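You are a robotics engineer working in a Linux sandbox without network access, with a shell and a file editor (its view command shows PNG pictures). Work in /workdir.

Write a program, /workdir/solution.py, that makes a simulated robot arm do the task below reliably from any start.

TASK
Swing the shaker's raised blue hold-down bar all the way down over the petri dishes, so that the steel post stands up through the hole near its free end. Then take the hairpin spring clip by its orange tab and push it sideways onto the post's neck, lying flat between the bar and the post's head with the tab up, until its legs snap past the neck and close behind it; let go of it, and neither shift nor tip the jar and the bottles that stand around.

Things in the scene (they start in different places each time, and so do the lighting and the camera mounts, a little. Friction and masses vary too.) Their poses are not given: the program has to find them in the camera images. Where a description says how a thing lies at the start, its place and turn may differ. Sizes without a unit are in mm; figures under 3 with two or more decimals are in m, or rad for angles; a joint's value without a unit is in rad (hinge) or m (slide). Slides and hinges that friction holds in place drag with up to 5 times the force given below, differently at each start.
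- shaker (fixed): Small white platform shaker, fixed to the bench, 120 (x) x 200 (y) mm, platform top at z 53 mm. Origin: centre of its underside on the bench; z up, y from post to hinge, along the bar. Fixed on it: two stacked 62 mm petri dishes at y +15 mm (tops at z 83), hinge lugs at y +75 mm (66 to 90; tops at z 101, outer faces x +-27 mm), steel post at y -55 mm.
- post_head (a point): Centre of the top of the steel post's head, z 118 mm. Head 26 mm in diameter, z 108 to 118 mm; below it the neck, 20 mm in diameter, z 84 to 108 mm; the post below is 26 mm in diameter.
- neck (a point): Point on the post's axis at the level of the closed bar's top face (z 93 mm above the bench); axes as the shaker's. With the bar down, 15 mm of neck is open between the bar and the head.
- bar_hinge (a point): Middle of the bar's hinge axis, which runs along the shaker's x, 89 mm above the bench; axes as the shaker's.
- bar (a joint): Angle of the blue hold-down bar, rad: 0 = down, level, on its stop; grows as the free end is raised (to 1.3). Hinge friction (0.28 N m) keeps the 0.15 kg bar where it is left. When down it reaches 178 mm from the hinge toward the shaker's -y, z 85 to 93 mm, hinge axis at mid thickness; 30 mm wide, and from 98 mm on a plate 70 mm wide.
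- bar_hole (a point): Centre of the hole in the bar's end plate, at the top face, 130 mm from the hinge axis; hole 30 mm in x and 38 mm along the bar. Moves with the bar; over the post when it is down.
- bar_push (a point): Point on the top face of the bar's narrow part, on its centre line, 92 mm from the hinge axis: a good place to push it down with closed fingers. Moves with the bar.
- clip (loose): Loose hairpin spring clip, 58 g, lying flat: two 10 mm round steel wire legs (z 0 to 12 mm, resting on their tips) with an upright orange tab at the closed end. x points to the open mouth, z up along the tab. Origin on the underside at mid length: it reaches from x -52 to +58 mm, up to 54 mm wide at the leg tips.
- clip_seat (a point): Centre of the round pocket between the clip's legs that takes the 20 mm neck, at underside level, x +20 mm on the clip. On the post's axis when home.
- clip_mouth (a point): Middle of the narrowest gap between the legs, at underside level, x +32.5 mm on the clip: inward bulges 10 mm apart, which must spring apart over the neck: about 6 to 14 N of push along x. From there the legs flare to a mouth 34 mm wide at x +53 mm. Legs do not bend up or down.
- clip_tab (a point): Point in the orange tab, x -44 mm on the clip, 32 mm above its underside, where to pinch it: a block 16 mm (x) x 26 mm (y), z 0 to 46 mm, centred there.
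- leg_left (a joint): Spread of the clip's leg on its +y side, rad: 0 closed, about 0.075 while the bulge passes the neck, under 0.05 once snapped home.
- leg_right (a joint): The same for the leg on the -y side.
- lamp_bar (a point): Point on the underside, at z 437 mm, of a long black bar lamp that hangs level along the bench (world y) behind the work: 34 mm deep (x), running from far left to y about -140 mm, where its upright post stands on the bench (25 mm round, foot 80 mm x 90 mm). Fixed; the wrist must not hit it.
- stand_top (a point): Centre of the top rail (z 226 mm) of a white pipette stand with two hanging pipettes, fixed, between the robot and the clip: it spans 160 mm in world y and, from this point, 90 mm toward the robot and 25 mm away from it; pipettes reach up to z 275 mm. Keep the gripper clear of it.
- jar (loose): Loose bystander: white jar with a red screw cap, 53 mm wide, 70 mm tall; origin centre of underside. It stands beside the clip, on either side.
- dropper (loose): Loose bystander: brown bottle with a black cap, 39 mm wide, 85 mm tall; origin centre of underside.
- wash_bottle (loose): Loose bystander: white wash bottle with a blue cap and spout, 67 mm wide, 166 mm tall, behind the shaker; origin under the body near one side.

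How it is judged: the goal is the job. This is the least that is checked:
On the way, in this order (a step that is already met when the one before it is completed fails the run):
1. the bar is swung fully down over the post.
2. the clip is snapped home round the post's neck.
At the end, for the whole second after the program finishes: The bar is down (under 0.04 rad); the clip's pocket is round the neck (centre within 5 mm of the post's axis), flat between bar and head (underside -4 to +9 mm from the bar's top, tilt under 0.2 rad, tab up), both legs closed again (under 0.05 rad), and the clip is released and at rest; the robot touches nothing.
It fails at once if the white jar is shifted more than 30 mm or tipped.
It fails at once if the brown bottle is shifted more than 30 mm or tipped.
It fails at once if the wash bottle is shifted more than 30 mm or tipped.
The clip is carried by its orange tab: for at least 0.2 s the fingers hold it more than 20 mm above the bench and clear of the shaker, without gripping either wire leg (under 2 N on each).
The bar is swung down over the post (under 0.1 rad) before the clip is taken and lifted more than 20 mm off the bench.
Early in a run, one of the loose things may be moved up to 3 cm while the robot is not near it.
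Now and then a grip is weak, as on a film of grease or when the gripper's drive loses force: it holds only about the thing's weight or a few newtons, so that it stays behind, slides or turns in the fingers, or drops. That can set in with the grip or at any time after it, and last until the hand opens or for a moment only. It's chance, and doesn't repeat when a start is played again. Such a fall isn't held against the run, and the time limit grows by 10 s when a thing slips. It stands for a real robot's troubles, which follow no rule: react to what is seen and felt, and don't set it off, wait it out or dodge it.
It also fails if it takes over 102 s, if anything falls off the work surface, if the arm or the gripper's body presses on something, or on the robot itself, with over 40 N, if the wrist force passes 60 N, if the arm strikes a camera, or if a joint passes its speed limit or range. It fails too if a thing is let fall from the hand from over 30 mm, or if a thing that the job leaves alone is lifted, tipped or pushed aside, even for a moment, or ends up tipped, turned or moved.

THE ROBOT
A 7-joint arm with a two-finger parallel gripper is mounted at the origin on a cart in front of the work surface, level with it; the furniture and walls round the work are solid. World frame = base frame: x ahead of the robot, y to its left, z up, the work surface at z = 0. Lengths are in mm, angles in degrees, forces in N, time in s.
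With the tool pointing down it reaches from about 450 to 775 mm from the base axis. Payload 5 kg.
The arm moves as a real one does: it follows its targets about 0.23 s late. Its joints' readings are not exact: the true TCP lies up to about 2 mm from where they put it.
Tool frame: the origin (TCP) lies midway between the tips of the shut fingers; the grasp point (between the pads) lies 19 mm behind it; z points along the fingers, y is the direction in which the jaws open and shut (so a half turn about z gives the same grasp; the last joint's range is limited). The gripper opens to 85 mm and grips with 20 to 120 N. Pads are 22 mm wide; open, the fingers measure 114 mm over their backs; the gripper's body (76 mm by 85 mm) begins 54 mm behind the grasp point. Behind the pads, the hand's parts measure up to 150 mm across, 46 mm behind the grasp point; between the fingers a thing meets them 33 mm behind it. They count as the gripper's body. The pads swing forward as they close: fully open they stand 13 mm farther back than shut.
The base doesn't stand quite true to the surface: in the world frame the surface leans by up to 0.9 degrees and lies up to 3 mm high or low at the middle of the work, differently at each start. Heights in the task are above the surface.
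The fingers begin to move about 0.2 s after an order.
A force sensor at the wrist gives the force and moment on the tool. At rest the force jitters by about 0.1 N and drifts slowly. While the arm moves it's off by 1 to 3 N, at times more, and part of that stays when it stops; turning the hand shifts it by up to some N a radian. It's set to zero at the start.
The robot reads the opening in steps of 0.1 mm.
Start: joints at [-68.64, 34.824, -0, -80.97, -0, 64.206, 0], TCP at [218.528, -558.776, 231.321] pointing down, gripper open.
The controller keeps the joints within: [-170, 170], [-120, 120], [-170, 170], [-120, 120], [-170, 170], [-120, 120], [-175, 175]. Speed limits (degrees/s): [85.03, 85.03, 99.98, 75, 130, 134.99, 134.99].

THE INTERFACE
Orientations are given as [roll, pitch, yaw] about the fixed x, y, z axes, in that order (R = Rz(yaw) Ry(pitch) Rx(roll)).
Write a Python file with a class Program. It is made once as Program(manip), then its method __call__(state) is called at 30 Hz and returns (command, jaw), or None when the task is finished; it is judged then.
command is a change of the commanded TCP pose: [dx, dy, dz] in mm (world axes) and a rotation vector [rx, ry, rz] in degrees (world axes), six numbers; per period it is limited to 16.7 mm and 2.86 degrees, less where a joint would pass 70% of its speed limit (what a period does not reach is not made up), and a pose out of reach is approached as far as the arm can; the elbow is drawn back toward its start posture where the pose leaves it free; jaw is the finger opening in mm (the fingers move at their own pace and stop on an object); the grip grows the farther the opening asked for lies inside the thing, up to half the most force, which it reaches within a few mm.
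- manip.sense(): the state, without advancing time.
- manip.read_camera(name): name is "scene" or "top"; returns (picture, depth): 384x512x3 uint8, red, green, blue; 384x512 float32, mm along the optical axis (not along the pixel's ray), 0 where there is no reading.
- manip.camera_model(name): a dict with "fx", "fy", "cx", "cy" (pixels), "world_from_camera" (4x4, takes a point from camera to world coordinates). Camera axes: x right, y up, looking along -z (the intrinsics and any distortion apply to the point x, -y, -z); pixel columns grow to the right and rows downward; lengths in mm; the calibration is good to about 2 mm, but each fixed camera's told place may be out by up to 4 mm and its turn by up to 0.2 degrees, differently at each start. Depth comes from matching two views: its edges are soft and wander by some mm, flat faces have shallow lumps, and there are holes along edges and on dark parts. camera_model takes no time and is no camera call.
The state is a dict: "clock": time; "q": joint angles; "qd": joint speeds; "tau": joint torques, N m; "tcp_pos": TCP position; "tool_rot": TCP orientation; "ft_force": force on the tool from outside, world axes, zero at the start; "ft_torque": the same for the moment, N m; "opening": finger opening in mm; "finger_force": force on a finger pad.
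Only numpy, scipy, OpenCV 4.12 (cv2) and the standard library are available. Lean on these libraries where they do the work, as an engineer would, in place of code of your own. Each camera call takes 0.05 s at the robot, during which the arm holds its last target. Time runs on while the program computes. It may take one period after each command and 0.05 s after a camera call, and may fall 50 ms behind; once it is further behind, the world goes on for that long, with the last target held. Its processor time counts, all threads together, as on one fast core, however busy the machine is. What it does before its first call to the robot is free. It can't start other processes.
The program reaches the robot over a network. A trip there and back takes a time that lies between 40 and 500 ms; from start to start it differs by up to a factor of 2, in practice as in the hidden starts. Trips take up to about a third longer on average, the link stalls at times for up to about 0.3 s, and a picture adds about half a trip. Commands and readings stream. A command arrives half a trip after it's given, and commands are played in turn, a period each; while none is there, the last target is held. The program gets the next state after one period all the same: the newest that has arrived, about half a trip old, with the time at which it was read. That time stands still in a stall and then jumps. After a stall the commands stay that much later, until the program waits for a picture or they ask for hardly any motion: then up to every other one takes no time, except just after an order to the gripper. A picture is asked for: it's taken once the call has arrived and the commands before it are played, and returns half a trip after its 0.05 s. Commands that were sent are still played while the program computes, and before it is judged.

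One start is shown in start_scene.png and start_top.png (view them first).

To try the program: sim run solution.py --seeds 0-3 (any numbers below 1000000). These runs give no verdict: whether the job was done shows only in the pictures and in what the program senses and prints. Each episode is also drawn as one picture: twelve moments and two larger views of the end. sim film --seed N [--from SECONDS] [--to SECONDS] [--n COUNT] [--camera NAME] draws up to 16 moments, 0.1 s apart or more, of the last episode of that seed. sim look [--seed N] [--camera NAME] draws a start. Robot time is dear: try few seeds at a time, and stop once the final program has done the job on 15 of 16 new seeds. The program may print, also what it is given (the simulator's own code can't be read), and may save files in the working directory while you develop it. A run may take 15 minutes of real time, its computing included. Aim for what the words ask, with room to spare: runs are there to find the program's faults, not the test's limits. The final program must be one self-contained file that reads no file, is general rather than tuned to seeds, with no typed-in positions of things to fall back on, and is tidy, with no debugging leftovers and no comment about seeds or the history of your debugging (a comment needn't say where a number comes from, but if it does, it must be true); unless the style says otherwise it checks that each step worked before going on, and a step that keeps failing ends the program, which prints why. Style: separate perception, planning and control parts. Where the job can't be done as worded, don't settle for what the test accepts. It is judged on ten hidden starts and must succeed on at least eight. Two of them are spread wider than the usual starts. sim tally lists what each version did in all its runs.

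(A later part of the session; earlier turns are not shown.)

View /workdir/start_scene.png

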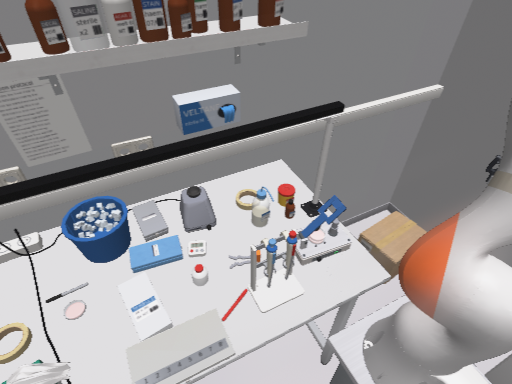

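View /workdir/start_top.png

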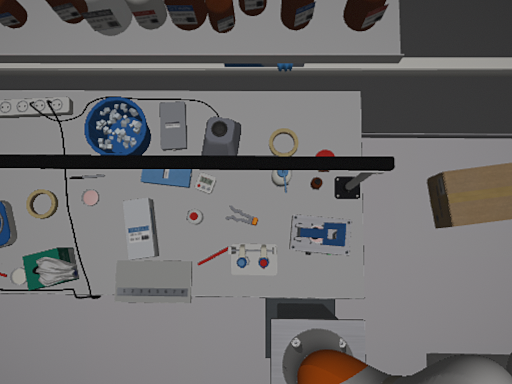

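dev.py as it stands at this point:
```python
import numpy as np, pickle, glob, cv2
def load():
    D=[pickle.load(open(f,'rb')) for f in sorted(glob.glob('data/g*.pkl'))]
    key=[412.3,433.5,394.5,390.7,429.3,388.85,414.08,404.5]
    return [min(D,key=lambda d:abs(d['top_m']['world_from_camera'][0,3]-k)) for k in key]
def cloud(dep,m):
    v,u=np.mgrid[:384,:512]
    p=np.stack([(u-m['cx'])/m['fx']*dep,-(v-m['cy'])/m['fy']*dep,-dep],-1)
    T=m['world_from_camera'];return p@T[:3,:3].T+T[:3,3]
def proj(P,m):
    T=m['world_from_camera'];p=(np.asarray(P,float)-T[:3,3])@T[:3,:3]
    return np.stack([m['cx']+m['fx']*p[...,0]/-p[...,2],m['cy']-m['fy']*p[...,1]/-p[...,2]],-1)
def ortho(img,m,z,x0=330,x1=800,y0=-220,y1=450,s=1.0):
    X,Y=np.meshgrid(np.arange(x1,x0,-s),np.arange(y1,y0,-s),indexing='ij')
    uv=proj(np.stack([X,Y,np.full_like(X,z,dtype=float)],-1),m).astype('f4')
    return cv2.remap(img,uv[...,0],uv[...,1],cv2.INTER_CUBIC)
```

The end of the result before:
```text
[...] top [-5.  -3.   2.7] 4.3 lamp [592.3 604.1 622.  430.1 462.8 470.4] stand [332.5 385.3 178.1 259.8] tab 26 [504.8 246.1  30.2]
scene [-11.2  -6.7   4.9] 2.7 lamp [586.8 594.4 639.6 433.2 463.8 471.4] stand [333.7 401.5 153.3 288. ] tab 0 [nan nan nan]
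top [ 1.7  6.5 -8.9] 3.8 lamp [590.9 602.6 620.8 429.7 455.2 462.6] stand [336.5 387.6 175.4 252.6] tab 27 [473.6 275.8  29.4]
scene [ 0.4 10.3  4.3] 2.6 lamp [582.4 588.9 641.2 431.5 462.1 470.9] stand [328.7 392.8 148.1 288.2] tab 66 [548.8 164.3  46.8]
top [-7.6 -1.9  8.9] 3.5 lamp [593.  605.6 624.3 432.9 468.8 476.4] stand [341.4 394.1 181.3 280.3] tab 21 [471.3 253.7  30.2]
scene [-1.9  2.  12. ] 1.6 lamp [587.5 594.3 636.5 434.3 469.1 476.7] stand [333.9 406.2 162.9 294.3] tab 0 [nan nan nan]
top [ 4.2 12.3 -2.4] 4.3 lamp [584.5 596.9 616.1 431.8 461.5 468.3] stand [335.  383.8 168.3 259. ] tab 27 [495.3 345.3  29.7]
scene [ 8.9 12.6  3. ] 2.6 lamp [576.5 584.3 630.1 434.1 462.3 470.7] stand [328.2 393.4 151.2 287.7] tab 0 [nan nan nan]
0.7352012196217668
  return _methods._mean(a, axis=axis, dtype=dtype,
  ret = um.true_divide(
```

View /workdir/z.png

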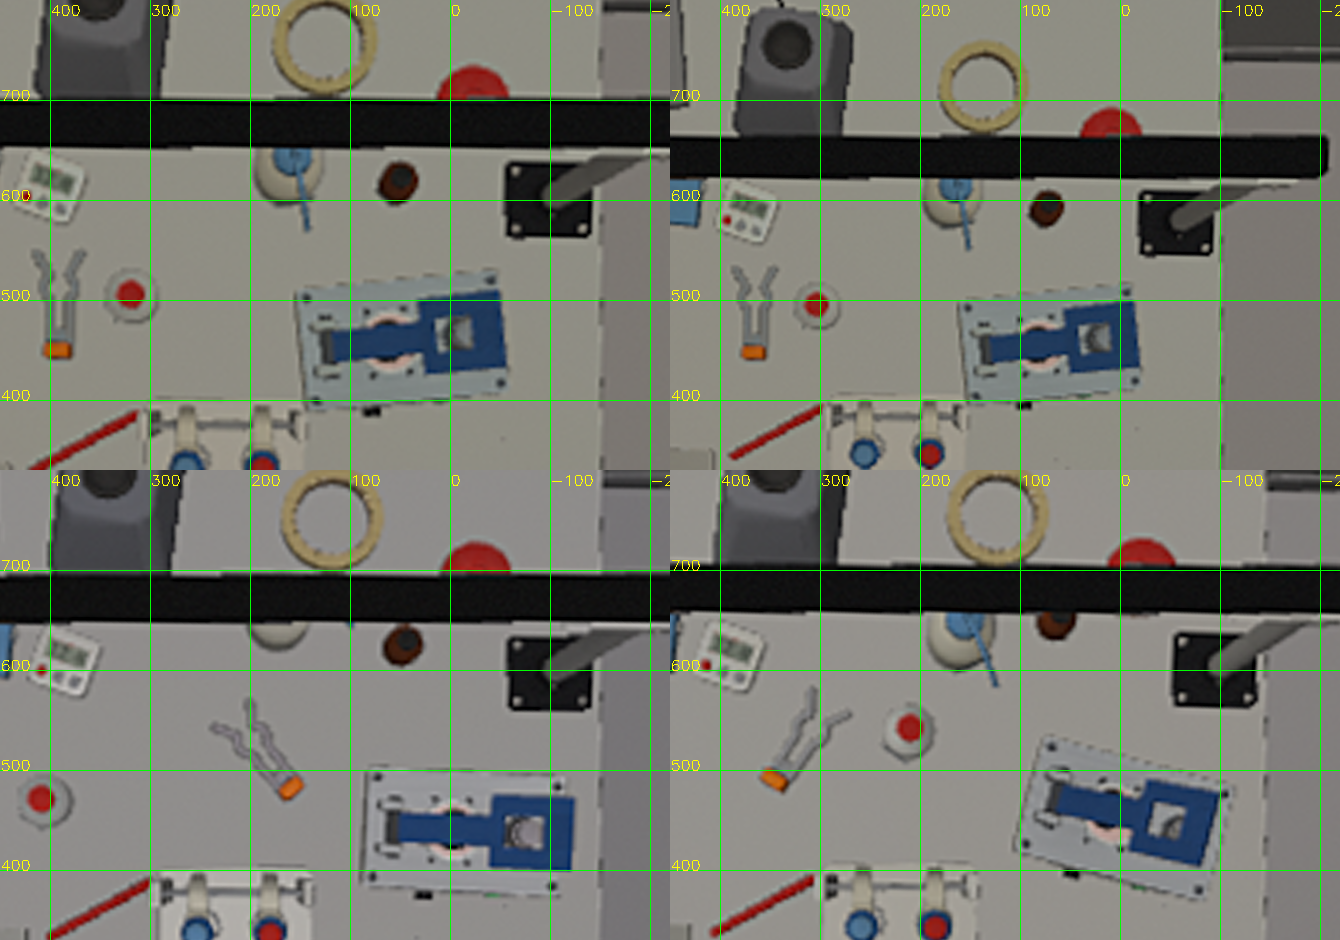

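```bash
cd /workdir; python3 -c "
from dev import *
D=load()
rows=[]
for d in D:
    r=[]
    for cam in ('top','scene'):
      im,dep=d['top'][0];P=cloud(dep,d['top_m']);ok=dep>0
      hsv=cv2.cvtColor(im,cv2.COLOR_RGB2HSV);o=(hsv[...,0]>7)&(hsv[...,0]<20)&(hsv[...,1]>170)&(hsv[...,2]>110)&ok&(P[...,0]>430)&(P[...,0]<700)&(P[...,2]<70)&(P[...,2]>-10)
      t=np.median(P[o],0)
      u,v=proj(t+[30,20,-20],d[cam+'_m']).astype(int)
      c=d[cam][0][0][v-25:v+25,u-28:u+28].astype(float)
      c=np.clip((c-np.median(c,(0,1)))*(4 if cam=='top' else 2)+128,0,255).astype('u1')
      r.append(cv2.resize(c[...,::-1],None,fx=8,fy=8,interpolation=0))
    rows.append(cv2.hconcat(r))
cv2.imwrite('z.png',cv2.vconcat([cv2.hconcat(rows[i:i+2]) for i in range(0,8,2)]))
"
```

View /workdir/z.png

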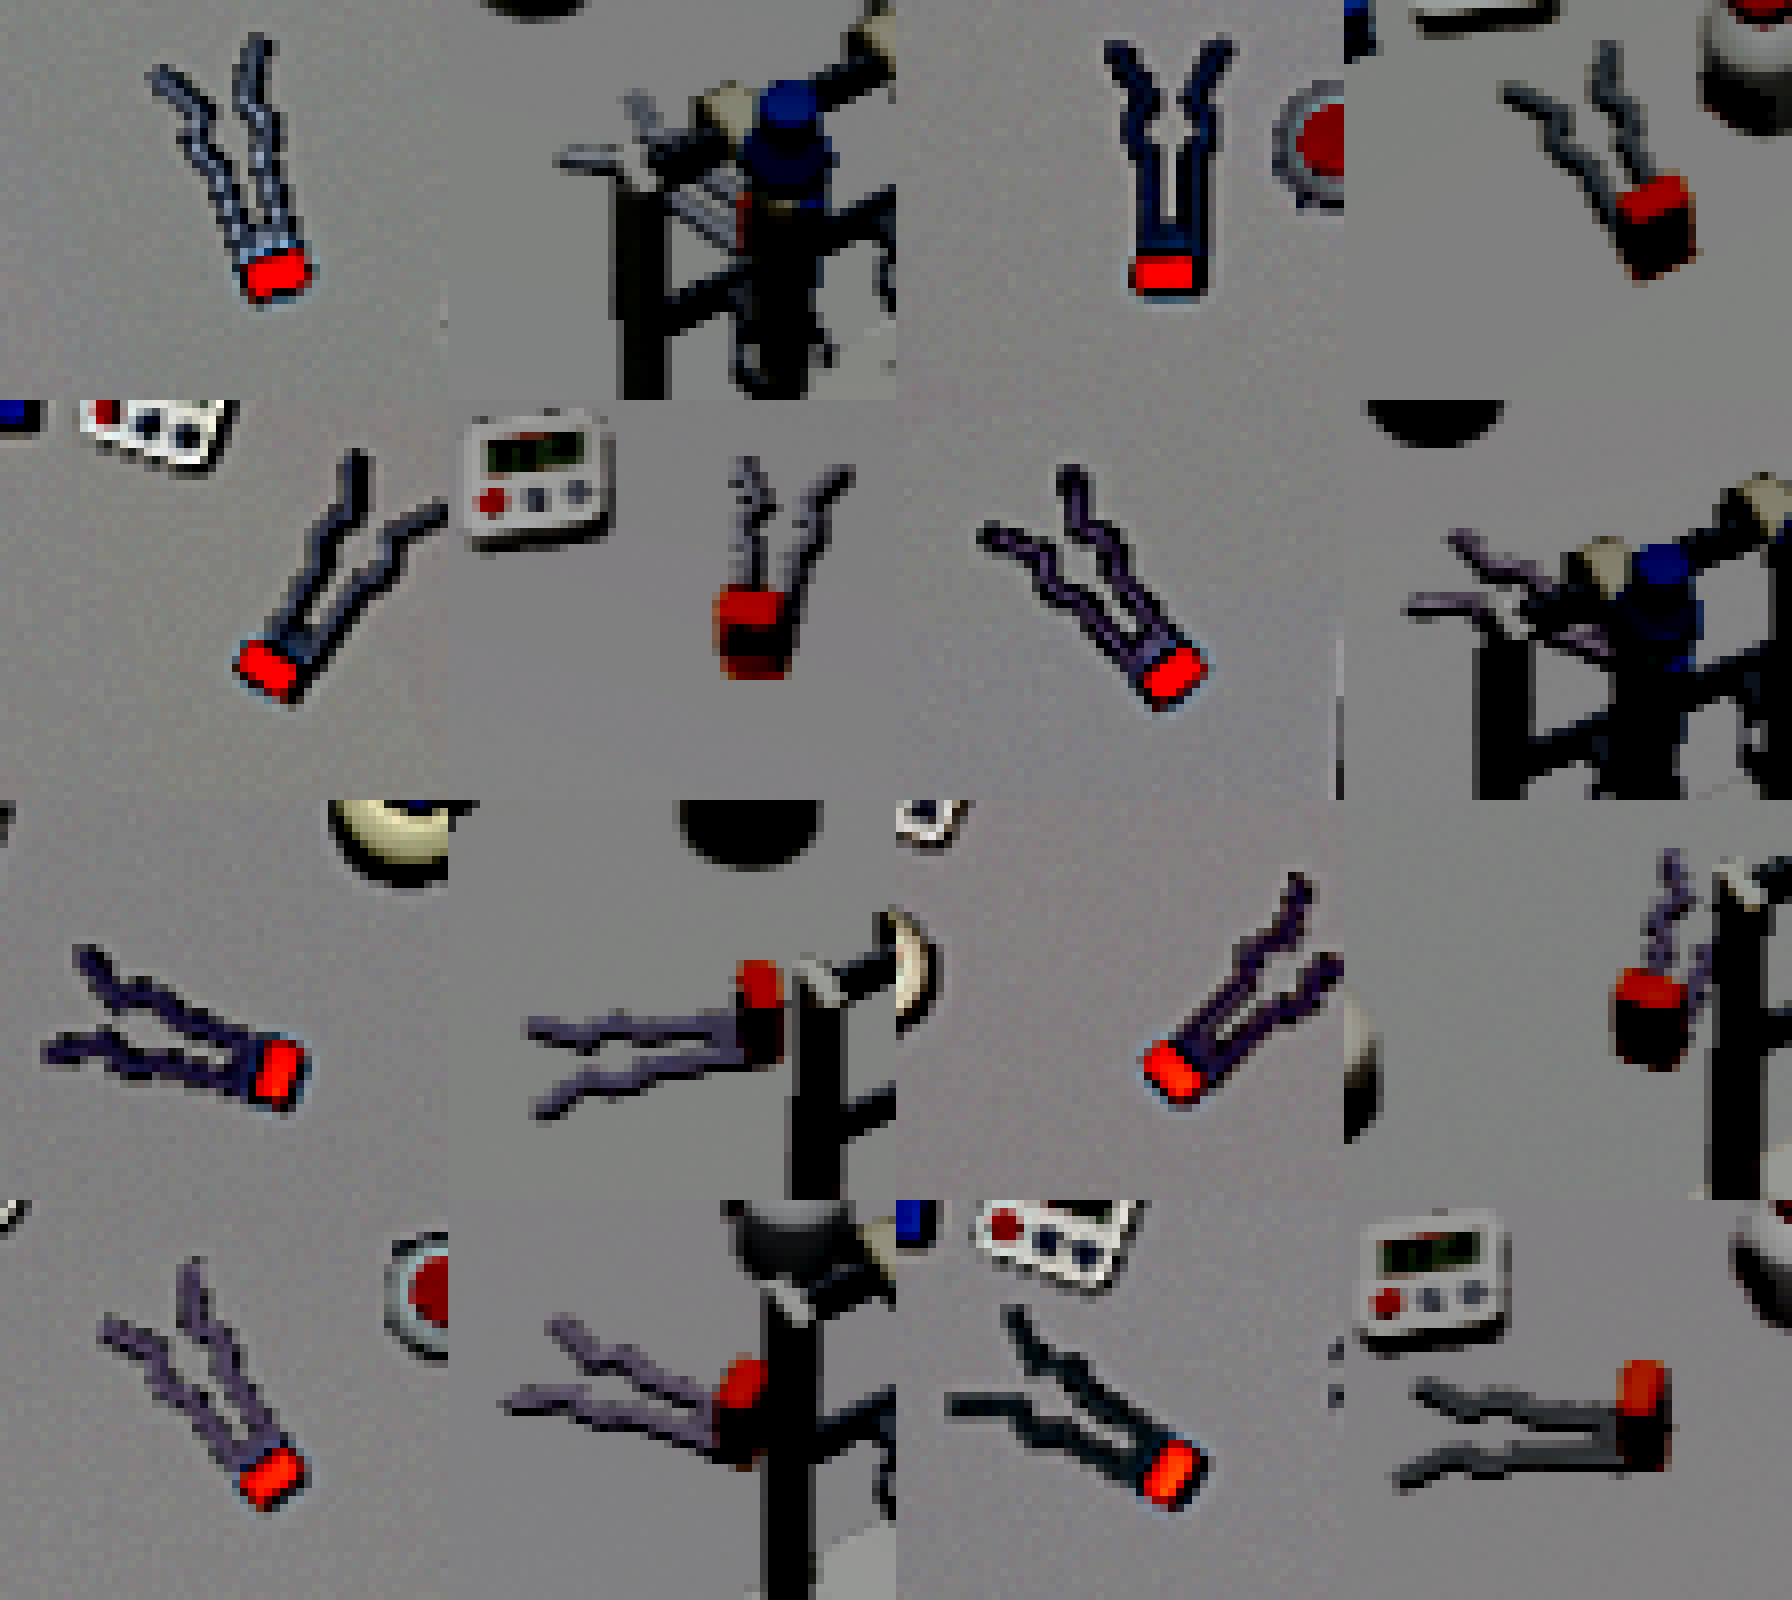

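```bash
cd /workdir; cat > p0_head.py <<'E'
"""Swing the shaker's hold-down bar over its post and lock it with the hairpin clip.

The file has four parts: models of the things, perception, planning and control.
Lengths are in mm, forces in N, times in s and angles in rad. Poses are 4x4 matrices.
"""
import itertools
from dataclasses import dataclass

import cv2
import numpy as np
from scipy import ndimage, optimize
from scipy.spatial import cKDTree
from scipy.spatial.transform import Rotation

cv2.setNumThreads(1)


class StepFailed(Exception):
    """A step did not work; the message says why."""


# ======================================================================================
# Models
# ======================================================================================

def pose(xyz=(0, 0, 0), roll=0.0, pitch=0.0, yaw=0.0):
    frame = np.eye(4)
    frame[:3, :3] = Rotation.from_euler("xyz", [roll, pitch, yaw]).as_matrix()
    frame[:3, 3] = xyz
    return frame


def apply(frame, points):
    return np.asarray(points, float) @ frame[:3, :3].T + frame[:3, 3]


def shifted(frame, offset):
    """The pose moved by an offset given in world axes."""
    return pose(offset) @ frame


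def heading(frame):
    return np.arctan2(frame[1, 0], frame[0, 0])


def tilt(frame):
    return np.arccos(np.clip(frame[2, 2], -1, 1))


def wrap(angle):
    return (angle + np.pi) % (2 * np.pi) - np.pi


def box(xs, ys, zs):
    return np.array(list(itertools.product(xs, ys, zs)), float)


def cylinder(radius, zs, x=0.0, y=0.0):
    turns = np.linspace(0, 2 * np.pi, 16, endpoint=False)
    return np.array([[x + radius * np.cos(a), y + radius * np.sin(a), z] for a in turns for z in zs])


def capsule(start, end, radius):
    directions = np.array([d for d in itertools.product((-1, 0, 1), repeat=3) if any(d)], float)
    ball = radius * directions / np.linalg.norm(directions, axis=1, keepdims=True)
    return np.vstack([start + ball, end + ball])


# A shape is a list of convex parts, each given by its corner points.
# Shaker frame.
HINGE = np.array([0.0, 75.0, 89.0])
NECK = np.array([0.0, -55.0, 93.0])
POST_SHAPE = [cylinder(13, (108, 118), y=NECK[1]), cylinder(10, (93, 108), y=NECK[1])]
# Bar frame: on the hinge axis, with the shaker's axes when the bar is down.
BAR_SHAPE = [box(xs, ys, (-4, 4)) for xs, ys in (
    ((-15, 15), (-98, -8)), ((-35, 35), (-111, -98)), ((-35, 35), (-178, -149)),
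    ((-35, -15), (-149, -111)), ((15, 35), (-149, -111)))]
BAR_CENTROID = np.array([0.0, -106.0, 0.0])
# Clip frame.
TAB_X, SEAT_X, TIP_X = -44.0, 20.0, 53.0
TAB_CENTRE = np.array([TAB_X, 0.0, 23.0])
TAB_SHAPE = [box((-52, -36), (-13, 13), (0, 46))]
LEG_LINE = np.array([[-30, 9, 6], [8, 10, 6], [20, 15, 6], [32.5, 10, 6], [TIP_X, 22, 6]])
LEG_SHAPE = [capsule(a * side, b * side, 5) for side in ([1, 1, 1], [1, -1, 1])
             for a, b in zip(LEG_LINE, LEG_LINE[1:])] + [box((-36, -26), (-13, 13), (0, 12))]
# Tool frame; generous, for masking the robot out of pictures.
WRIST_LENGTH = 300.0
HAND_SHAPE = [np.vstack([box((-14, 14), (-30, 30), (0,)), box((-24, 24), (-70, 70), (-65, -130))]),
              cylinder(48, (-70, -175)), cylinder(58, (-170, -230)), cylinder(90, (-230, -390))]


def bar_frame(shaker, angle):
    return shaker @ pose(HINGE, roll=-angle)


E
cat > p1_perc.py <<'E'
# ======================================================================================
# Perception
# ======================================================================================

WORK_MIN, WORK_MAX = np.array([290.0, -190.0]), np.array([760.0, 560.0])


def in_work_area(points):
    return np.all((points[..., :2] > WORK_MIN) & (points[..., :2] < WORK_MAX), axis=-1)


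class View:
    """One picture with its depth and camera model."""

    def __init__(self, rgb, depth, model, correction):
        self.rgb = rgb.astype(np.float32)
        self.hsv = cv2.cvtColor(rgb, cv2.COLOR_RGB2HSV)
        self.depth = depth
        self.focal = np.array([model["fx"], -model["fy"]])
        self.centre = np.array([model["cx"], model["cy"]])
        self.frame = shifted(np.array(model["world_from_camera"], float), correction)

    def to_camera(self, points):
        return (points - self.frame[:3, 3]) @ self.frame[:3, :3]

    def project(self, points):
        local = self.to_camera(points)
        return self.centre + self.focal * local[..., :2] / -local[..., 2:]

    def rays(self, pixels):
        """World directions through pixels, scaled to unit depth."""
        flat = (pixels - self.centre) / self.focal
        return np.concatenate([flat, -np.ones_like(flat[..., :1])], axis=-1) @ self.frame[:3, :3].T

    def at_height(self, pixels, z):
        rays = self.rays(pixels)
        return self.frame[:3, 3] + rays * (z - self.frame[2, 3]) / rays[..., 2:]

    def points(self, mask):
        rows, cols = np.nonzero(mask & (self.depth > 0))
        return self.frame[:3, 3] + self.rays(np.c_[cols, rows]) * self.depth[rows, cols, None]

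    def colour_mask(self, hues, saturation, value):
        return cv2.inRange(self.hsv, (hues[0], saturation, value), (hues[1], 255, 255)) > 0

    def blue(self):
        return self.colour_mask((98, 125), 80, 35)

    def orange(self):
        return self.colour_mask((8, 20), 150, 95)

    def coverage(self, mask, strong, weak):
        """Share of each pixel covered by a colour, from the excess of one channel over another."""
        excess = self.rgb[..., strong] - self.rgb[..., weak]
        mask = mask.astype(np.uint8)
        level = cv2.blur(excess * mask, (7, 7)) / np.maximum(cv2.blur(mask.astype(np.float32), (7, 7)), 1e-3)
        near = cv2.dilate(mask, np.ones((3, 3), np.uint8))
        return np.clip(excess / np.maximum(level, 20), 0, 1) * near

    def contrast(self, background):
        """How surely each pixel differs from a background picture, 0 to 1."""
        return np.clip((np.linalg.norm(self.rgb - background, axis=2) - 4) / 10, 0, 1)


def blobs(mask, least_area):
    """The connected parts of a mask as (mask, centroid), largest first."""
    count, labels, stats, centroids = cv2.connectedComponentsWithStats(mask.astype(np.uint8))
    order = sorted(range(1, count), key=lambda i: -stats[i, cv2.CC_STAT_AREA])
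    return [(labels == i, centroids[i]) for i in order if stats[i, cv2.CC_STAT_AREA] >= least_area]


class Silhouette:
    """Compares a shape's outline with per-pixel evidence in a window of one view."""

    OVERSAMPLE = 4

    def __init__(self, view, evidence, around, radius):
        self.view = view
        half = int(radius * view.focal[0] / -view.to_camera(around)[2])
        centre = np.round(view.project(around)).astype(int)
        self.corner = np.clip(centre - half, 0, np.array(evidence.shape[::-1]) - 2 * half)
        self.size = 2 * half
        left, top = self.corner
        self.evidence = evidence[top:top + self.size, left:left + self.size].astype(np.float32)
        self.weight = np.ones_like(self.evidence)

    def render(self, shape, frame):
        canvas = np.zeros((self.size * self.OVERSAMPLE,) * 2, np.uint8)
        for part in shape:
            pixels = (self.view.project(apply(frame, part)) - self.corner + 0.5) * self.OVERSAMPLE - 0.5
            cv2.fillConvexPoly(canvas, cv2.convexHull(np.round(pixels * 16).astype(np.int32)), 255, shift=4)
        return cv2.resize(canvas, (self.size,) * 2, interpolation=cv2.INTER_AREA).astype(np.float32) / 255

    def ignore(self, shape, frame):
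        self.weight *= 1 - self.render(shape, frame)

    def residual(self, shape, frame, blur):
        error = (self.render(shape, frame) - self.evidence) * self.weight
        return cv2.GaussianBlur(error, (0, 0), blur).ravel()

    def support(self, shape, frame):
        """Share of the shape's unmasked outline that the evidence fills."""
        drawn = self.render(shape, frame) * self.weight
        return np.minimum(drawn, self.evidence).sum() / max(drawn.sum(), 1.0)


def refine(residual, start, steps, spread, blurs=(2.0, 0.8)):
    """Coarse-to-fine least squares; `spread` says how far each value is expected from `start`."""
    start, steps, spread = (np.array(v, float) for v in (start, steps, spread))
    values = start
    for blur in blurs:
        def cost(v):
            return np.r_[residual(v, blur), 0.3 * (v - start) / spread]

        def jacobian(v):
            return np.stack([cost(v + d) - cost(v - d) for d in np.diag(steps)], axis=1) / (2 * steps)

        values = optimize.least_squares(cost, values, jacobian, x_scale=steps, ftol=1e-3, max_nfev=6,
                                        tr_solver="lsmr").x
    return values


class Bench:
    """The work surface: a plane through `anchor` with a slope along x and y."""

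    def __init__(self, views):
        self.anchor = np.r_[(WORK_MIN + WORK_MAX) / 2, 0.0]
        self.slope = np.mean([self._slope(view) for view in views], axis=0)

    def _slope(self, view):
        sparse = np.zeros(view.depth.shape, bool)
        sparse[::2, ::2] = True
        points = view.points(sparse) - self.anchor
        points = points[(np.abs(points[:, 2]) < 25) & (points[:, 0] > -200)]
        design = np.c_[points[:, :2], np.ones(len(points))]
        plane = np.array([0, 0, np.median(points[:, 2])])
        for band in (12, 9, 7, 6, 6):
            flat = np.abs(points[:, 2] - design @ plane) < band
            plane = np.linalg.lstsq(design[flat], points[flat, 2], rcond=None)[0]
        return plane[:2]

    def height(self, xy):
        return self.anchor[2] + (np.asarray(xy)[..., :2] - self.anchor[:2]) @ self.slope

    def frame(self, x, y, yaw, lift=0.0):
        """A pose that stands square to the surface, `lift` above it."""
        lean = pose((x, y, self.height((x, y)) + lift), roll=self.slope[1], pitch=-self.slope[0])
        return lean @ pose(yaw=yaw)


class Perception:
    """Finds the bench, the shaker, the clip and the obstacles. Views come as (top, scene)."""

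    def __init__(self, manip):
        self.manip = manip
        self.corrections = {"top": np.zeros(3), "scene": np.zeros(3)}
        self.bench = None

    def look(self):
        views = [View(*self.manip.read_camera(name), self.manip.camera_model(name), correction)
                 for name, correction in self.corrections.items()]
        if self.bench is None:
            self.bench = Bench(views)
        return views

    def find_bar(self, views):
        """The shaker's pose and the bar's angle. Also shifts the two cameras into agreement."""
        centroid = self._bar_centroid(views[0])
        around = views[0].at_height(centroid, 140.0)
        outlines = [Silhouette(view, view.coverage(view.blue(), 2, 0), around, 140) for view in views]

        def guess(yaw, angle):
            offset = apply(bar_frame(pose(yaw=yaw), angle), BAR_CENTROID)
            x, y, _ = views[0].at_height(centroid, offset[2]) - offset
            return np.array([x, y, yaw, angle, 0, 0, 0, 0])

        def residual(v, blur):
            bar = bar_frame(self.bench.frame(*v[:3]), v[3])
            return np.concatenate([outline.residual(BAR_SHAPE, shifted(bar, [*-shift, 0]), blur)
                                   for outline, shift in zip(outlines, v[4:].reshape(2, 2))])

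        guesses = [guess(yaw, angle) for yaw in np.arange(-1.2, 1.3, 0.3) for angle in (0, 0.4, 0.7, 1.0, 1.25)]
        start = min(guesses, key=lambda v: np.square(residual(v, 2.0)).sum())
        v = refine(residual, start, [1, 1, 0.01, 0.01, 1, 1, 1, 1], [200, 200, 2, 2, 3, 3, 4, 4])
        for name, view, shift in zip(self.corrections, views, v[4:].reshape(2, 2)):
            self.corrections[name] = self.corrections[name] + [*shift, 0]
            view.frame = shifted(view.frame, [*shift, 0])
        shaker = self.bench.frame(*v[:3])
        if outlines[0].support(BAR_SHAPE, bar_frame(shaker, v[3])) < 0.7:
            raise StepFailed("the blue thing in view does not have the bar's shape")
        return shaker, v[3]

    @staticmethod
    def _bar_centroid(top):
        for mask, centroid in blobs(top.blue(), 100):
            points = top.points(mask)
            if len(points):
                middle = np.median(points, axis=0)
                if in_work_area(middle) and 70 < middle[2] < 260:
                    return centroid
        raise StepFailed("the blue bar is not in view")

    def find_clip(self, views):
        """The pose of the clip lying flat on the bench."""
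        top = views[0]
        centroid = self._tab_centroid(top)
        tab = top.at_height(centroid, 30.0)
        background = cv2.medianBlur(top.rgb.astype(np.uint8), 31)
        whole = Silhouette(top, top.contrast(background), tab, 130)
        orange = Silhouette(top, top.coverage(top.orange(), 0, 2), tab, 50)

        def frame(v):
            return self.bench.frame(*v) @ pose((-TAB_X, 0, 0))

        def residual(v, blur):
            return np.r_[whole.residual(LEG_SHAPE + TAB_SHAPE, frame(v), blur),
                         2 * orange.residual(TAB_SHAPE, frame(v), blur)]

        guesses = [(*tab[:2], yaw) for yaw in np.arange(-np.pi, np.pi, 0.1)]
        start = min(guesses, key=lambda v: np.square(residual(v, 1.0)).sum())
        clip = frame(refine(residual, start, [1, 1, 0.015], [20, 20, 1], blurs=(1.0,)))
        print('DBG clip support', whole.support(LEG_SHAPE, clip), orange.support(TAB_SHAPE, clip))
        return clip

    @staticmethod
    def _tab_centroid(top):
        for mask, centroid in blobs(top.orange(), 12):
            if mask.sum() < 220 and in_work_area(top.at_height(centroid, 30.0)):
                return centroid
        raise StepFailed("the clip's orange tab is not in view")


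E
cat > t1.py <<'E'
from dev import load
import time
exec(open('p0_head.py').read()+open('p1_perc.py').read())
np.set_printoptions(precision=2,suppress=True,linewidth=150)
class M:
    def __init__(s,d,k=0):s.d=d;s.k=k
    def read_camera(s,n):return s.d[n][s.k]
    def camera_model(s,n):return s.d[n+'_m']
def draw(v,items,around,r=60,z=5):
    u=np.round(v.project(around)).astype(int)-r
    im=cv2.resize(np.ascontiguousarray(v.rgb[u[1]:u[1]+2*r,u[0]:u[0]+2*r,::-1]).astype('u1'),None,fx=z,fy=z,interpolation=cv2.INTER_CUBIC)
    for sh,f in items:
        c=np.zeros(im.shape[:2],'u1')
        for p in sh: cv2.fillConvexPoly(c,cv2.convexHull(np.round((v.project(apply(f,p))-u+.5)*z-.5).astype('i4')),255)
        cv2.drawContours(im,cv2.findContours(c,cv2.RETR_LIST,1)[0],-1,(0,255,0),1)
    return im
if __name__=='__main__':
  rows=[]
  for d in load():
    for k in (0,1):
        P=Perception(M(d,k));t=time.process_time();V=P.look();t1=time.process_time();s,a=P.find_bar(V);t2=time.process_time();c=P.find_clip(V);t3=time.process_time()
        print(P.bench.slope*1000,'post',apply(s,NECK),np.degrees(heading(s)).round(1),a.round(3),*P.corrections.values(),'tab',apply(c,TAB_CENTRE),np.degrees(heading(c)).round(1),np.array([t1-t,t2-t1,t3-t2]))
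    it=[(BAR_SHAPE,bar_frame(s,a)),(POST_SHAPE,s),(LEG_SHAPE,c),(TAB_SHAPE,c)]
    rows.append(cv2.hconcat([draw(v,it,x,35,6) for v in V for x in (apply(s,[0,0,130]),c[:3,3])]))
  cv2.imwrite('z.png',cv2.vconcat(rows[:4]));cv2.imwrite('z2.png',cv2.vconcat(rows[4:]))
E
OMP_NUM_THREADS=1 python3 t1.py
```

View /workdir/z.png

```text
DBG clip support 0.9240045 0.71178836
[-1.9  10.23] post [450.04 -60.74  90.63] -18.1 0.856 [-1.91  0.92  0.  ] [3.39 3.32 0.  ] tab [466.02 178.54  23.05] 16.6 [0.05 0.49 0.22]
DBG clip support 0.9232099 0.71066177
[-1.14 10.21] post [449.2  -63.15  90.56] -18.1 0.868 [-2.42 -0.62  0.  ] [3.54 1.1  0.  ] tab [465.42 177.13  22.99] 16.6 [0.04 0.22 0.12]
DBG clip support 0.9965624 0.65086406
[-12.72   2.23] post [462.37  -6.23  93.38] 5.9 0.623 [-2.72 -0.44  0.  ] [-2.95 -0.11  0.  ] tab [447.3  390.29  24.45] 0.5 [0.03 0.23 0.13]
DBG clip support 0.9975741 0.65612787
[-13.79   1.9 ] post [465.34  -5.71  93.47] 6.1 0.602 [ 0.18 -1.27  0.  ] [-1.49  0.29  0.  ] tab [450.14 389.08  24.42] 1.0 [0.02 0.22 0.14]
DBG clip support 0.9863762 0.69573176
[ 3.06 12.11] post [433.77 -56.77  89.8 ] -15.8 0.745 [-2.39  2.31  0.  ] [ 4.95 -4.4   0.  ] tab [489.76 350.74  24.9 ] -34.4 [0.03 0.21 0.13]
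DBG clip support 0.98682743 0.695615
[ 3.29 11.66] post [435.71 -55.73  89.91] -15.4 0.734 [-1.07  2.66  0.  ] [ 5.76 -3.87  0.  ] tab [491.26 350.92  24.83] -34.4 [0.02 0.2  0.13]
DBG clip support 0.9954292 0.70771927
[14.82  2.4 ] post [436.28 -67.53  91.09] -2.5 0.422 [0.42 0.97 0.  ] [-2.51 -1.68  0.  ] tab [483.92 159.85  22.33] 37.7 [0.03 0.17 0.12]
DBG clip support 0.99501556 0.72363317
[16.15  2.24] post [437.08 -67.61  91.03] -2.7 0.427 [1.34 1.01 0.  ] [-1.31 -1.87  0.  ] tab [485.25 159.79  22.3 ] 37.9 [0.02 0.19 0.12]
DBG clip support 0.9902368 0.6824117
[-10.73  -2.94] post [468.73 -40.99  94.27] -15.7 0.738 [ 3.94 -3.07  0.  ] [-1.12  4.71  0.  ] tab [509.39 242.06  23.  ] 69.8 [0.02 0.17 0.12]
DBG clip support 0.9908159 0.6821128
[-9.36 -2.91] post [466.64 -41.21  94.21] -15.9 0.748 [ 2.2  -2.74  0.  ] [-2.27  4.78  0.  ] tab [507.74 242.42  23.  ] 69.8 [0.02 0.25 0.12]
DBG clip support 0.9970238 0.7409603
[-0.14 11.96] post [468.66 -18.73  90.58] -9.7 0.384 [ 2.22 -0.73  0.  ] [-3.96  4.14  0.  ] tab [476.98 274.28  24.08] -46.9 [0.03 0.19 0.12]
DBG clip support 0.9967891 0.74163836
[-0.88 12.18] post [467.59 -21.91  90.54] -10.1 0.401 [ 1.64 -3.54  0.  ] [-3.43  0.33  0.  ] tab [476.31 271.45  24.1 ] -46.8 [0.02 0.19 0.12]
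DBG clip support 0.9812576 0.7176978
[-9.14  2.61] post [456.58 -57.56  93.  ] -8.9 0.949 [1.72 0.93 0.  ] [-6.89  1.08  0.  ] tab [472.37 255.87  23.67] 36.8 [0.03 0.21 0.12]
DBG clip support 0.9838784 0.7168028
[-9.57  2.46] post [458.34 -58.75  93.04] -8.8 0.947 [ 3.38 -0.23  0.  ] [-5.4  -0.54  0.  ] tab [474.07 254.74  23.66] 36.8 [0.02 0.23 0.12]
DBG clip support 0.9912821 0.68212616
[ 6.98 12.18] post [454.62 -18.21  90.04] -12.0 0.548 [ 0.46 -5.57  0.  ] [-0.75 -2.56  0.  ] tab [496.47 339.86  24.69] 57.7 [0.03 0.19 0.12]
DBG clip support 0.99357706 0.68077224
[ 6.98 11.9 ] post [454.4  -15.46  90.13] -12.0 0.554 [ 0.25 -2.54  0.  ] [-0.53  0.03  0.  ] tab [496.65 342.82  24.68] 58.2 [0.03 0.21 0.13]
```

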